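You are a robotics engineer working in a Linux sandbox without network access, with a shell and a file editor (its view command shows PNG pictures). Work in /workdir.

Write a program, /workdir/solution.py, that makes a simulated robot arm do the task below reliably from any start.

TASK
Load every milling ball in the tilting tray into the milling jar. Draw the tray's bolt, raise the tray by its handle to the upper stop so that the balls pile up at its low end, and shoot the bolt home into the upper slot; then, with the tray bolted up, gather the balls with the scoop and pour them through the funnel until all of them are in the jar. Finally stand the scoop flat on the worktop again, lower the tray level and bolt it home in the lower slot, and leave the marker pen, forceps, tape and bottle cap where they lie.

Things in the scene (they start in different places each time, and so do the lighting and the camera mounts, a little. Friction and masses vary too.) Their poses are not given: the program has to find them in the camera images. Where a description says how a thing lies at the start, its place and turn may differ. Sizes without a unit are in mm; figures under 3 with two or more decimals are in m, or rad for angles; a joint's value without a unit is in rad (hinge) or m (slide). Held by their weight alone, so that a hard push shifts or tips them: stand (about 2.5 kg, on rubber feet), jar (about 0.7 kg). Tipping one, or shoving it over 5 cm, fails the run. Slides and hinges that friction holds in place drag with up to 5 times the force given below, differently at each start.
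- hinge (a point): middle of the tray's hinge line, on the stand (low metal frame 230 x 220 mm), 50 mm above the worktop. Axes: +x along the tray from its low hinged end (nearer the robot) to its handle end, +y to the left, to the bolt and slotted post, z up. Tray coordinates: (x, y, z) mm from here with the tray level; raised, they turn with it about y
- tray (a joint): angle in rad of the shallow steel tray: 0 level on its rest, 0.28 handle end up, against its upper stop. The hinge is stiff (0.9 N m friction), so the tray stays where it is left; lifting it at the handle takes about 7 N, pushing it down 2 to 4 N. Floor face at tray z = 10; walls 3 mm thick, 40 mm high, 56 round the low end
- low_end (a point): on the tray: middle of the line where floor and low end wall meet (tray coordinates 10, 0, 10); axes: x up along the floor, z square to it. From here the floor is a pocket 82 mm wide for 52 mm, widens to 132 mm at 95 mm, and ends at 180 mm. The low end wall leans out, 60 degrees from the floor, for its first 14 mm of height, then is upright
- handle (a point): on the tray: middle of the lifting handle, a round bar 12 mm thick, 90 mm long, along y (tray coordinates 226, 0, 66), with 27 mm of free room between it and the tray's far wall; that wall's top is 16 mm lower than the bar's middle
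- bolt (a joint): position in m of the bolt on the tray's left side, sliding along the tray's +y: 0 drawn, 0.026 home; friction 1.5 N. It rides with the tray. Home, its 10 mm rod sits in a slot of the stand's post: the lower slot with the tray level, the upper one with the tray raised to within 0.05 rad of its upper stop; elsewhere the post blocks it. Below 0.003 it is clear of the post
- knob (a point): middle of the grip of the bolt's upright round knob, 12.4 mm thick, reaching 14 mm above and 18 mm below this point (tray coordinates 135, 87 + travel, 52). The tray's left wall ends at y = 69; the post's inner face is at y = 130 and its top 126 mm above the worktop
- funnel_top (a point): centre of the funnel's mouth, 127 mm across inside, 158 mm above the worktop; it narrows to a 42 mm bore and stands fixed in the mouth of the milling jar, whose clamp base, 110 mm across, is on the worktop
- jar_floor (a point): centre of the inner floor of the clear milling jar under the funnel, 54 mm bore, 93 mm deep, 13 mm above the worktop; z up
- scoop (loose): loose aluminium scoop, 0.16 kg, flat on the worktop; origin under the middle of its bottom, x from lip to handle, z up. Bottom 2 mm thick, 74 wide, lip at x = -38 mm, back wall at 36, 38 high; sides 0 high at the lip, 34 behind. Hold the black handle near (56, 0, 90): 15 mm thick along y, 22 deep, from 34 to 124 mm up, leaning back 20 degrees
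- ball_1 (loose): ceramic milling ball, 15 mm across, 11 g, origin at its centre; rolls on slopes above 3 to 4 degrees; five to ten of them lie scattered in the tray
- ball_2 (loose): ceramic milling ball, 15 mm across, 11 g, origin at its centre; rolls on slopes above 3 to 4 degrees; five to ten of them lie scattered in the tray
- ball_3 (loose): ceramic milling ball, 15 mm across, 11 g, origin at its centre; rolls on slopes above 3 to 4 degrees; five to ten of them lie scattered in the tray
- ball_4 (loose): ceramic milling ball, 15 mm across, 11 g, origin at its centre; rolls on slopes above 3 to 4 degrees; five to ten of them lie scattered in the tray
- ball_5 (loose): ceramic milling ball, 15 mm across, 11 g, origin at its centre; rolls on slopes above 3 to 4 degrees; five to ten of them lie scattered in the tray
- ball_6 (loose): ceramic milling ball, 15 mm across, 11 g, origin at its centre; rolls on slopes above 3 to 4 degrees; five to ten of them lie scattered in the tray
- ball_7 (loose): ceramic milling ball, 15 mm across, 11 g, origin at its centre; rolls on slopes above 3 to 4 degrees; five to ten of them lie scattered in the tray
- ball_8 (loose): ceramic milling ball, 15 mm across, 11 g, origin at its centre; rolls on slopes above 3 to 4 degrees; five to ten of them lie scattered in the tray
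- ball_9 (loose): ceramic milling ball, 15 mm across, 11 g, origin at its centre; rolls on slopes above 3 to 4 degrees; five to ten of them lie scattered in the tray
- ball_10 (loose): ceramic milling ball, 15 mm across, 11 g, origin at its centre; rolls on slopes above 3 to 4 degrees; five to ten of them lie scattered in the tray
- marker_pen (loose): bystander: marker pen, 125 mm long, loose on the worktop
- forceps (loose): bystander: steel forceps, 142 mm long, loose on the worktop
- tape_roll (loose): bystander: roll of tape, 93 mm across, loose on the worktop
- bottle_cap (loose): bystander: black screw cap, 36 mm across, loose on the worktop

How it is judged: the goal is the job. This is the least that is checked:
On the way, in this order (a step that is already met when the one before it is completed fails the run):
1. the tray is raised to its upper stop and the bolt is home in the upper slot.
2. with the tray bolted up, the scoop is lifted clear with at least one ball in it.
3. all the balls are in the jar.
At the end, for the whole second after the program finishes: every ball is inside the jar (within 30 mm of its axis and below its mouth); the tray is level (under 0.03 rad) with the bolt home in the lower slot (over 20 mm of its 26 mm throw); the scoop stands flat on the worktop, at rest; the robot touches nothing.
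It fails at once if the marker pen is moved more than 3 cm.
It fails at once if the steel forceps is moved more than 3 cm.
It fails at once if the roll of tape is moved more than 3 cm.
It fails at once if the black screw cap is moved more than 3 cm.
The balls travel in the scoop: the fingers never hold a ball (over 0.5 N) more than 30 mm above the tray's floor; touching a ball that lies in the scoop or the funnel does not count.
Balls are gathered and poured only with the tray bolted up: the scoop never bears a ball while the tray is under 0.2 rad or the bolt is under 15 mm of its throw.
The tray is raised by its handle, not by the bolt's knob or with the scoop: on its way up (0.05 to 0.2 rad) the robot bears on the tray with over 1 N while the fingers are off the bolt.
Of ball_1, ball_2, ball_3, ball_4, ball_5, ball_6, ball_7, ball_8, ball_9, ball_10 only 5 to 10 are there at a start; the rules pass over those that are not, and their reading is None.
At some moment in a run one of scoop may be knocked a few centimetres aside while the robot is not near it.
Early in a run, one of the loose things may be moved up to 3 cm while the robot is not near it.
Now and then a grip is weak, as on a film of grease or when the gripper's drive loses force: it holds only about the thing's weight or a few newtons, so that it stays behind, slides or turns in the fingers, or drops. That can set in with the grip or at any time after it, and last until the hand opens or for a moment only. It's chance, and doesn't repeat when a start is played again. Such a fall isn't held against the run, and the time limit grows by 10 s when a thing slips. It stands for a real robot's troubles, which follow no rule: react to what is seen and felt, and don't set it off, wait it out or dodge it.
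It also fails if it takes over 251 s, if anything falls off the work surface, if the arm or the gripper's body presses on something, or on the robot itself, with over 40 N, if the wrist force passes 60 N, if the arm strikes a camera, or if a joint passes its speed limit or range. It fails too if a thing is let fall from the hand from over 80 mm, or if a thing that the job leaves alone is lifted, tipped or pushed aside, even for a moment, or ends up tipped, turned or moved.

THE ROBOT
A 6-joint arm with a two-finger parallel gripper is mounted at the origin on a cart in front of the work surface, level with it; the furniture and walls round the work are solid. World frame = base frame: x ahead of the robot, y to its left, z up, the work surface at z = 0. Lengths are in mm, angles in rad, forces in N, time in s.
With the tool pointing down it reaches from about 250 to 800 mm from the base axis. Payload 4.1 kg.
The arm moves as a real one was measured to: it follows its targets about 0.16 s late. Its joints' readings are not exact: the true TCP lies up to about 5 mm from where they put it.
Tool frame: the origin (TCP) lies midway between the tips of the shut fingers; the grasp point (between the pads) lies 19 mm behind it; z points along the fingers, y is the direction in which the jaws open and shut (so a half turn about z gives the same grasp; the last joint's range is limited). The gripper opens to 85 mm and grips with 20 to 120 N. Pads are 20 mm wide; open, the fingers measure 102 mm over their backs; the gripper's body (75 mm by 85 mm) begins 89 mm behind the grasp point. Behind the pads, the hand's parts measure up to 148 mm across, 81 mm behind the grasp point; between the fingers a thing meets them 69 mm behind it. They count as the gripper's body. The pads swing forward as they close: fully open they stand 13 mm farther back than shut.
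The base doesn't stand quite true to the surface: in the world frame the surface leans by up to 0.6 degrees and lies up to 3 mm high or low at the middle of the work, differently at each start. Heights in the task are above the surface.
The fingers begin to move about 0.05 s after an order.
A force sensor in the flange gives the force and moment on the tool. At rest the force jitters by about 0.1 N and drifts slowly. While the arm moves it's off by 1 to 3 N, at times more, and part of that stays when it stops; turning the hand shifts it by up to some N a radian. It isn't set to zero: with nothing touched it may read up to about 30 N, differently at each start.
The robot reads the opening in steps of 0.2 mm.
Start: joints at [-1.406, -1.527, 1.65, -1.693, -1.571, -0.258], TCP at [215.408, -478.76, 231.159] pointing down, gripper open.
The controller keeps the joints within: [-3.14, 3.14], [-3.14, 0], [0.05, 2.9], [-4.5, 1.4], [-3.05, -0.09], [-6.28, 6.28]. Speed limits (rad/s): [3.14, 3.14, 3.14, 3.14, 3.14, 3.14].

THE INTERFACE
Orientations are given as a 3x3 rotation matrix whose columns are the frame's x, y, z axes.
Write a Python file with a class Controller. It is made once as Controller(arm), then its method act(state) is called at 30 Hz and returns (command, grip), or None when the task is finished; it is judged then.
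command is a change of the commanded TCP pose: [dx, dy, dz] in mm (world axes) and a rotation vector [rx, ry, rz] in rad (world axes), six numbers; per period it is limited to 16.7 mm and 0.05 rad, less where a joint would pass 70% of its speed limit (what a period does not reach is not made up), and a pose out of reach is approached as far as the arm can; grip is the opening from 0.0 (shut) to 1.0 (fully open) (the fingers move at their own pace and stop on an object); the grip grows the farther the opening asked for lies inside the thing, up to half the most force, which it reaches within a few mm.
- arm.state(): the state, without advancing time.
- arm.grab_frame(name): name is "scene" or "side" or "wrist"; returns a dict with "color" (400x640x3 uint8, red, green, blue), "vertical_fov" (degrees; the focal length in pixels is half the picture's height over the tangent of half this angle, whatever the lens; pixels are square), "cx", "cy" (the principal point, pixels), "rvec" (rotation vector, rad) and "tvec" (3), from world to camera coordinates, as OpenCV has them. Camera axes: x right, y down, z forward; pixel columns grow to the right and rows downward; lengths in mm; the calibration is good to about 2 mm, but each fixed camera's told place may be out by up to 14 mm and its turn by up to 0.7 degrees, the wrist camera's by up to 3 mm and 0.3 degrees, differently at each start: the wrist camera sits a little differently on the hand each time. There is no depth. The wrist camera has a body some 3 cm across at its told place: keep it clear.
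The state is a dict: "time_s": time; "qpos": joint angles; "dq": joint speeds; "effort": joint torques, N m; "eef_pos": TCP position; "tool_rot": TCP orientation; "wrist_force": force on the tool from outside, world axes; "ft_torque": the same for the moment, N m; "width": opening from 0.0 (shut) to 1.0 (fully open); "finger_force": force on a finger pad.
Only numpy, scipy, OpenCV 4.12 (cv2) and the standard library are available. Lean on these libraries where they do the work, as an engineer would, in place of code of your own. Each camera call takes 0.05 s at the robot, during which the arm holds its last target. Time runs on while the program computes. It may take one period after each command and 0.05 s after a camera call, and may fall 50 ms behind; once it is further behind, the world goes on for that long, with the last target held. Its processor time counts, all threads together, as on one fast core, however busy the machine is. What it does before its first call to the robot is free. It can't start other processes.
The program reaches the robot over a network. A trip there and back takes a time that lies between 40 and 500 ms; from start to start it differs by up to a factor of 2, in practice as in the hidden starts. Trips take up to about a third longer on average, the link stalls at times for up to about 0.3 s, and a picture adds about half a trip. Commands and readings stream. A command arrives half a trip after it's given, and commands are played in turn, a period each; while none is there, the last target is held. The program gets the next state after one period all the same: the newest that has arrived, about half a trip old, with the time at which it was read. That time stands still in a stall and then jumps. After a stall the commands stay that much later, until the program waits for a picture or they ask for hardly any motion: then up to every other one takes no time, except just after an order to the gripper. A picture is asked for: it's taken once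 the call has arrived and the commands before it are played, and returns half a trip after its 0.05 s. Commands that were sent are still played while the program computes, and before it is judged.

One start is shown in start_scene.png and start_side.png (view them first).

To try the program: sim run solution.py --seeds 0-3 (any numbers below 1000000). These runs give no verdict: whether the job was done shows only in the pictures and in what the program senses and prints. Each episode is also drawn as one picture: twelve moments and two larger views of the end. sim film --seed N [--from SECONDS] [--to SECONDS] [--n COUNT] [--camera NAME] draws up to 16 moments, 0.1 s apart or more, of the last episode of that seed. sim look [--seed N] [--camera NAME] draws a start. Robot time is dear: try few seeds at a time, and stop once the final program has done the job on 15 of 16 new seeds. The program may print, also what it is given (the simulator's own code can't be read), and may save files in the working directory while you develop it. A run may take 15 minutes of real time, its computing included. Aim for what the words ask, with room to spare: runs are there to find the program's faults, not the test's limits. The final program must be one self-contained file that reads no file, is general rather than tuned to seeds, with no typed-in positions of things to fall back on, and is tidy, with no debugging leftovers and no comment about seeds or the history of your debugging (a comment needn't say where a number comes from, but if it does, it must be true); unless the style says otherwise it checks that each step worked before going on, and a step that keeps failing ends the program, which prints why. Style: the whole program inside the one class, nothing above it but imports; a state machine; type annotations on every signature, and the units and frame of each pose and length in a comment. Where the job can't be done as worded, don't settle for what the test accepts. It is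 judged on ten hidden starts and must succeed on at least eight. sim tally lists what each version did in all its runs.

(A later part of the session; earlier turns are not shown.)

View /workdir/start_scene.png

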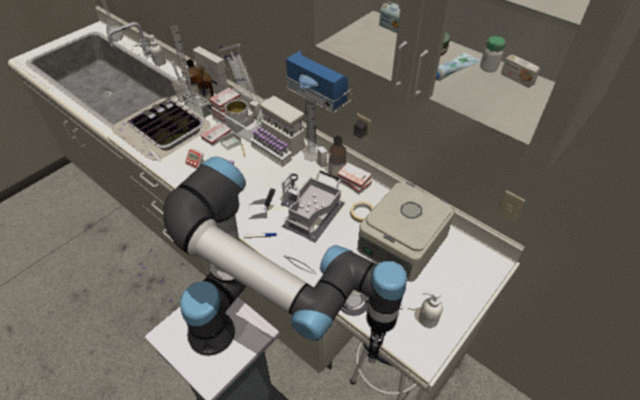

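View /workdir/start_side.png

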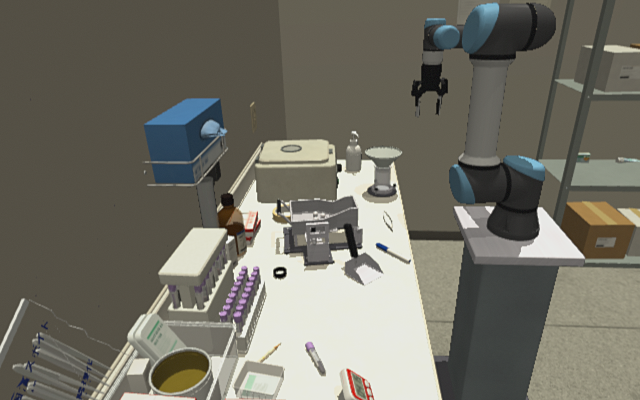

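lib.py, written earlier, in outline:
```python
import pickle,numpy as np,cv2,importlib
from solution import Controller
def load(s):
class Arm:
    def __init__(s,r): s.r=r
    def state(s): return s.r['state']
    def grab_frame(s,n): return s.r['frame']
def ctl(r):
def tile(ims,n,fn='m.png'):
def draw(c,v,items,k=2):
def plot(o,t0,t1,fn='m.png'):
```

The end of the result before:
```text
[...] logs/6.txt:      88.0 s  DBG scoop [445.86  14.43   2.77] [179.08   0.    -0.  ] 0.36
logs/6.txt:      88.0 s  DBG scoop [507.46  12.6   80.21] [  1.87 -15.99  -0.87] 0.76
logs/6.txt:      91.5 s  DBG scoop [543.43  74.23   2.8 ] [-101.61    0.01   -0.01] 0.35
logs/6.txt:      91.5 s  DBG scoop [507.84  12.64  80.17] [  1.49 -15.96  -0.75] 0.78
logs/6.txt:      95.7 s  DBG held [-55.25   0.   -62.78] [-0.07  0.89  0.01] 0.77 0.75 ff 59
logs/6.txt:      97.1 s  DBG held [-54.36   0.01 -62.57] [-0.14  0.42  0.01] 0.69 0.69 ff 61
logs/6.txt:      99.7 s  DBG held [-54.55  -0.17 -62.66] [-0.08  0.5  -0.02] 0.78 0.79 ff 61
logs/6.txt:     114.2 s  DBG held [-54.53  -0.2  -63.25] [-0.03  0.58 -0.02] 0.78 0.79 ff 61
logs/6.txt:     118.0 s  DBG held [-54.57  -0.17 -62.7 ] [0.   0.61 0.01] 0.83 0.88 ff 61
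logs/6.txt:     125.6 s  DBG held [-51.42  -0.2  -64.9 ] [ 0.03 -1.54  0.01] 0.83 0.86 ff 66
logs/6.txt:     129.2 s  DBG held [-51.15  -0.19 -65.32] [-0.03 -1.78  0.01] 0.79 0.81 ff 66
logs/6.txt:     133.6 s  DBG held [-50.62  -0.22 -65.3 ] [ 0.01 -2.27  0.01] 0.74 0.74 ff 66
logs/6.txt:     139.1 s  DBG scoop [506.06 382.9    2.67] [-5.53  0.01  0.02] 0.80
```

```bash
cd /workdir; grep -B2 -A1 resync logs/5.txt; grep "DBG balls" logs/{6,7}.txt | cut -c1-120; python3 -c "
from lib import *
ims=[]
for s in (6,7):
  for n,r in named(load(s)):
    if n=='inspect_pocket': ims.append(cv2.resize(r['frame']['color'][10:130,250:390,::-1],None,fx=3,fy=3,interpolation=cv2.INTER_CUBIC))
tile(ims,4)
for s in (4,5,6,7):
  o=load(s);L=o['log'];from scipy.ndimage import median_filter
  d=np.linalg.norm(L[:,7:10]-median_filter(L[:,7:10],(301,1)),axis=1)
  for _ in range(4):
    i=d.argmax();print(s,round(L[i,0],1),round(d[i],1),[x for t,x in o['say'] if t<L[i,0] and ' ' not in x][-1]);d[max(i-60,0):i+60]=0
plot(load(5),64,76,'a.png');plot(load(4),63,73,'b.png')
cv2.imwrite('m2.png',np.hstack([cv2.resize(cv2.imread(f),(1000,900),interpolation=cv2.INTER_AREA) for f in ('a.png','b.png')]))"
```

View /workdir/m.png

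View /workdir/m2.png

```text
     102.8 s  0 balls at the low end
     102.8 s  park_scoop
     108.6 s  DBG resync
     110.1 s  DBG held [-41.62   0.03 -68.68] [-0.15 -8.   -0.01] 0.78 0.79 ff 64
logs/6.txt:      64.1 s  DBG balls [1.03 0.96 0.95 0.94 0.92 0.89 0.69] next 0.10
logs/6.txt:      99.7 s  DBG balls [0.93 0.91 0.87 0.76 0.58] next 0.15
logs/6.txt:     118.0 s  DBG balls [0.9  0.9  0.82 0.82 0.7  0.67 0.63] next 0.00
logs/6.txt:     125.6 s  DBG balls [] next 0.00
logs/6.txt:     125.6 s  DBG balls [] next 0.14
logs/6.txt:     125.6 s  DBG balls [] next 0.12
logs/6.txt:     129.2 s  DBG balls [] next 0.21
logs/7.txt:      68.7 s  DBG balls [0.93 0.89 0.89 0.87 0.83 0.75 0.65 0.53 0.47] next 0.09
logs/7.txt:      86.5 s  DBG balls [] next 0.04
logs/7.txt:      94.2 s  DBG balls [] next 0.03
logs/7.txt:      94.2 s  DBG balls [] next 0.18
logs/7.txt:      94.2 s  DBG balls [] next 0.16
logs/7.txt:      98.2 s  DBG balls [0.85 0.83 0.72 0.53] next 0.25
logs/7.txt:     135.7 s  DBG balls [] next 0.08
logs/7.txt:     135.7 s  DBG balls [] next 0.05
logs/7.txt:     156.2 s  DBG balls [0.89 0.86 0.81 0.74] next 0.39
logs/7.txt:     175.0 s  DBG balls [0.9  0.82 0.81 0.79 0.75 0.71 0.7  0.67 0.56] next 0.11
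logs/7.txt:     182.8 s  DBG balls [] next 0.03
logs/7.txt:     182.8 s  DBG balls [] next 0.24
logs/7.txt:     182.8 s  DBG balls [] next 0.21
logs/7.txt:     186.8 s  DBG balls [] next 0.17
4 139.9 25.5 swing_tray
4 27.7 18.4 swing_tray
4 147.0 18.1 shoot_bolt
4 150.8 15.5 shoot_bolt
5 145.9 19.2 shoot_bolt
5 134.2 18.9 swing_tray
5 18.8 18.5 draw_bolt
5 148.0 16.6 inspect_tray
6 159.8 31.3 swing_tray
6 30.1 23.9 swing_tray
6 20.8 23.6 draw_bolt
6 172.0 20.7 shoot_bolt
7 30.3 24.3 swing_tray
7 217.2 20.7 swing_tray
7 224.8 20.1 shoot_bolt
7 21.3 19.9 draw_bolt
```

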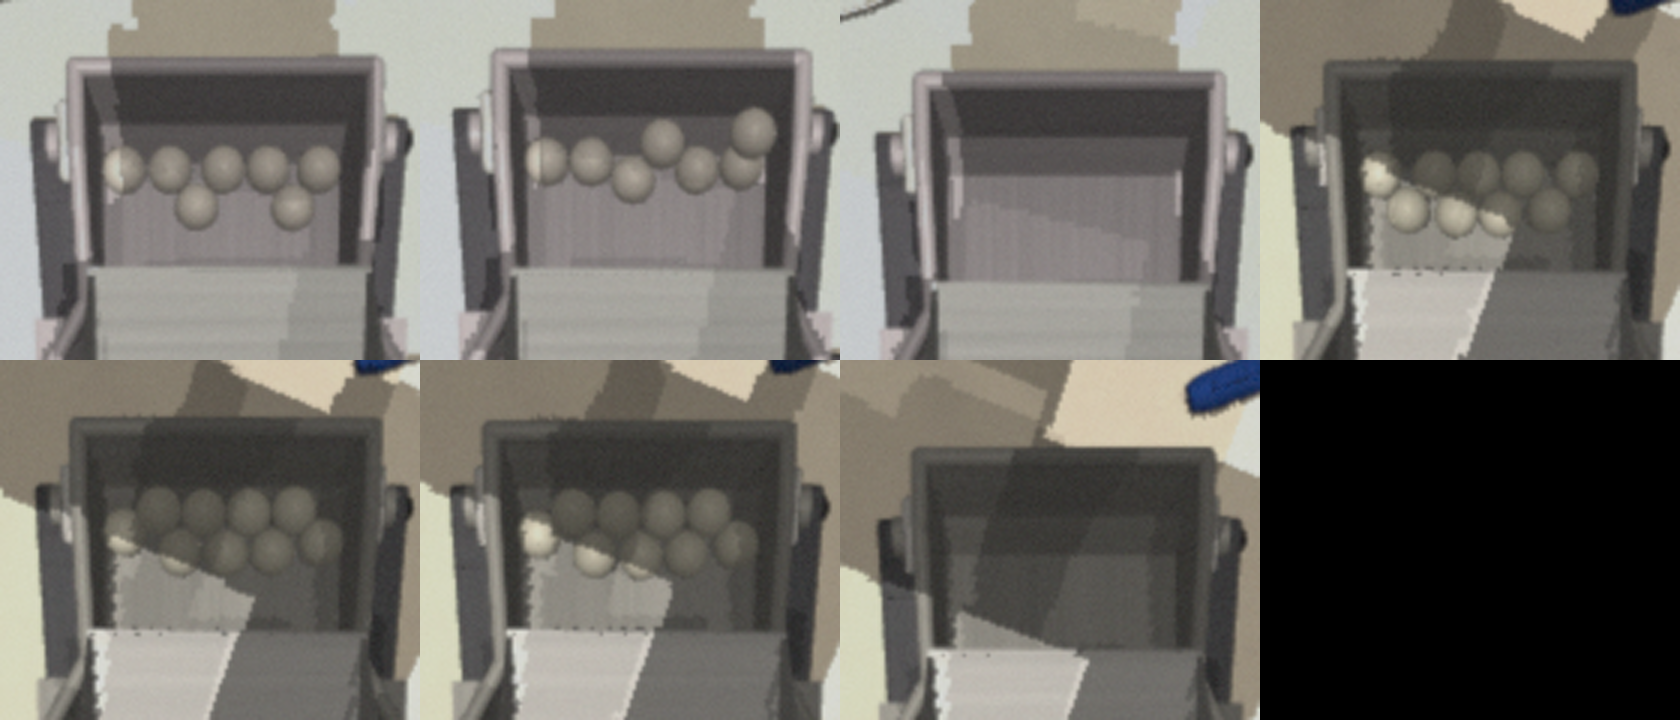

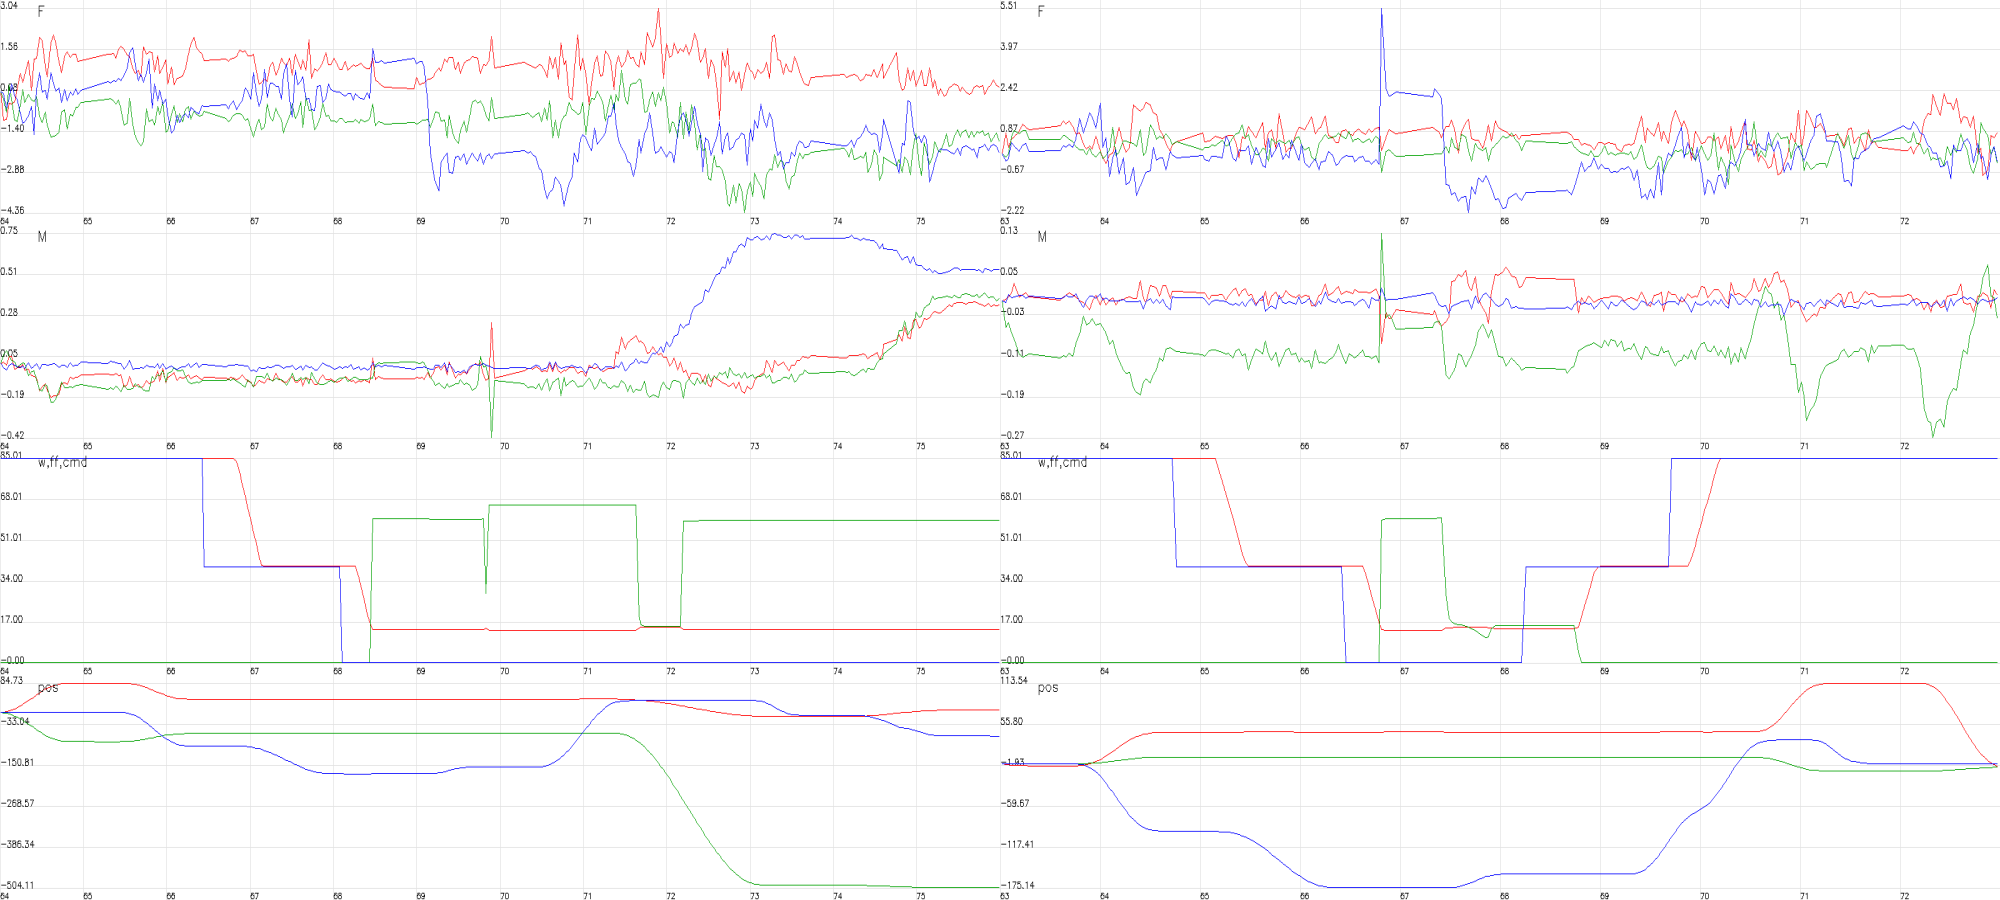

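```bash
cd /workdir; python3 -c "
from lib import *
plot(load(6),154,162,'a.png');plot(load(6),28,37,'b.png')
cv2.imwrite('m2.png',np.hstack([cv2.resize(cv2.imread(f),(1000,900),interpolation=cv2.INTER_AREA) for f in ('a.png','b.png')]))
for s in (1,2,3,4,5,6,7,8,10,11,20):
  o=load(s);L=o['log'];S=[t for t,x in o['say'] if x=='swing_tray'];out=[]
  for t in S:
    M=L[(L[:,0]>t)&(L[:,0]<t+10)];i=np.argmax(M[:,14]>30);out.append(M[i+45:i+70,7:10].mean(0)-M[i-6,7:10])
  i=np.argmax(L[:,15]<40);j=np.argmax(L[:,13]<80);print(s,*out,'lag',L[j,0]-L[i,0])
"
```

View /workdir/m2.png

```text
1 [-0.35 -0.8  -6.64] [-7.29 -0.19 -1.  ] lag 0.5583000000000027
2 [ 2.01 -0.89 -7.12] [-2.89  1.37  1.16] lag 0.6666999999999987
3 [-2.74 -3.12 -9.31] [-3.66 -0.11 -0.28] lag 0.4583999999999975
4 [ 4.84 -1.31 -5.8 ] [-4.98 -0.33  1.01] lag 0.4583999999999975
5 [ 1.74 -1.22 -6.05] [-0.27  2.7   0.59] lag 0.4167000000000023
6 [-1.59 -0.9  -7.62] [-5.29  0.96 -0.49] lag 0.616699999999998
7 [ 2.17 -1.46 -6.62] [-6.16  0.04 -0.5 ] lag 0.6584000000000003
8 [ 4.16 -0.1  -6.33] [-3.59 -0.14  0.79] lag 0.5666999999999973
10 [-2.1  -2.17 -8.58] [-9.75  1.34 -1.5 ] lag 0.41669999999999874
11 [ 0.12 -1.13 -8.08] [-5.98 -1.85 -0.85] lag 0.4917000000000016
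20 [-0.72  2.22 -8.3 ] [-7.44  0.16 -0.75] lag 0.5666000000000011
```

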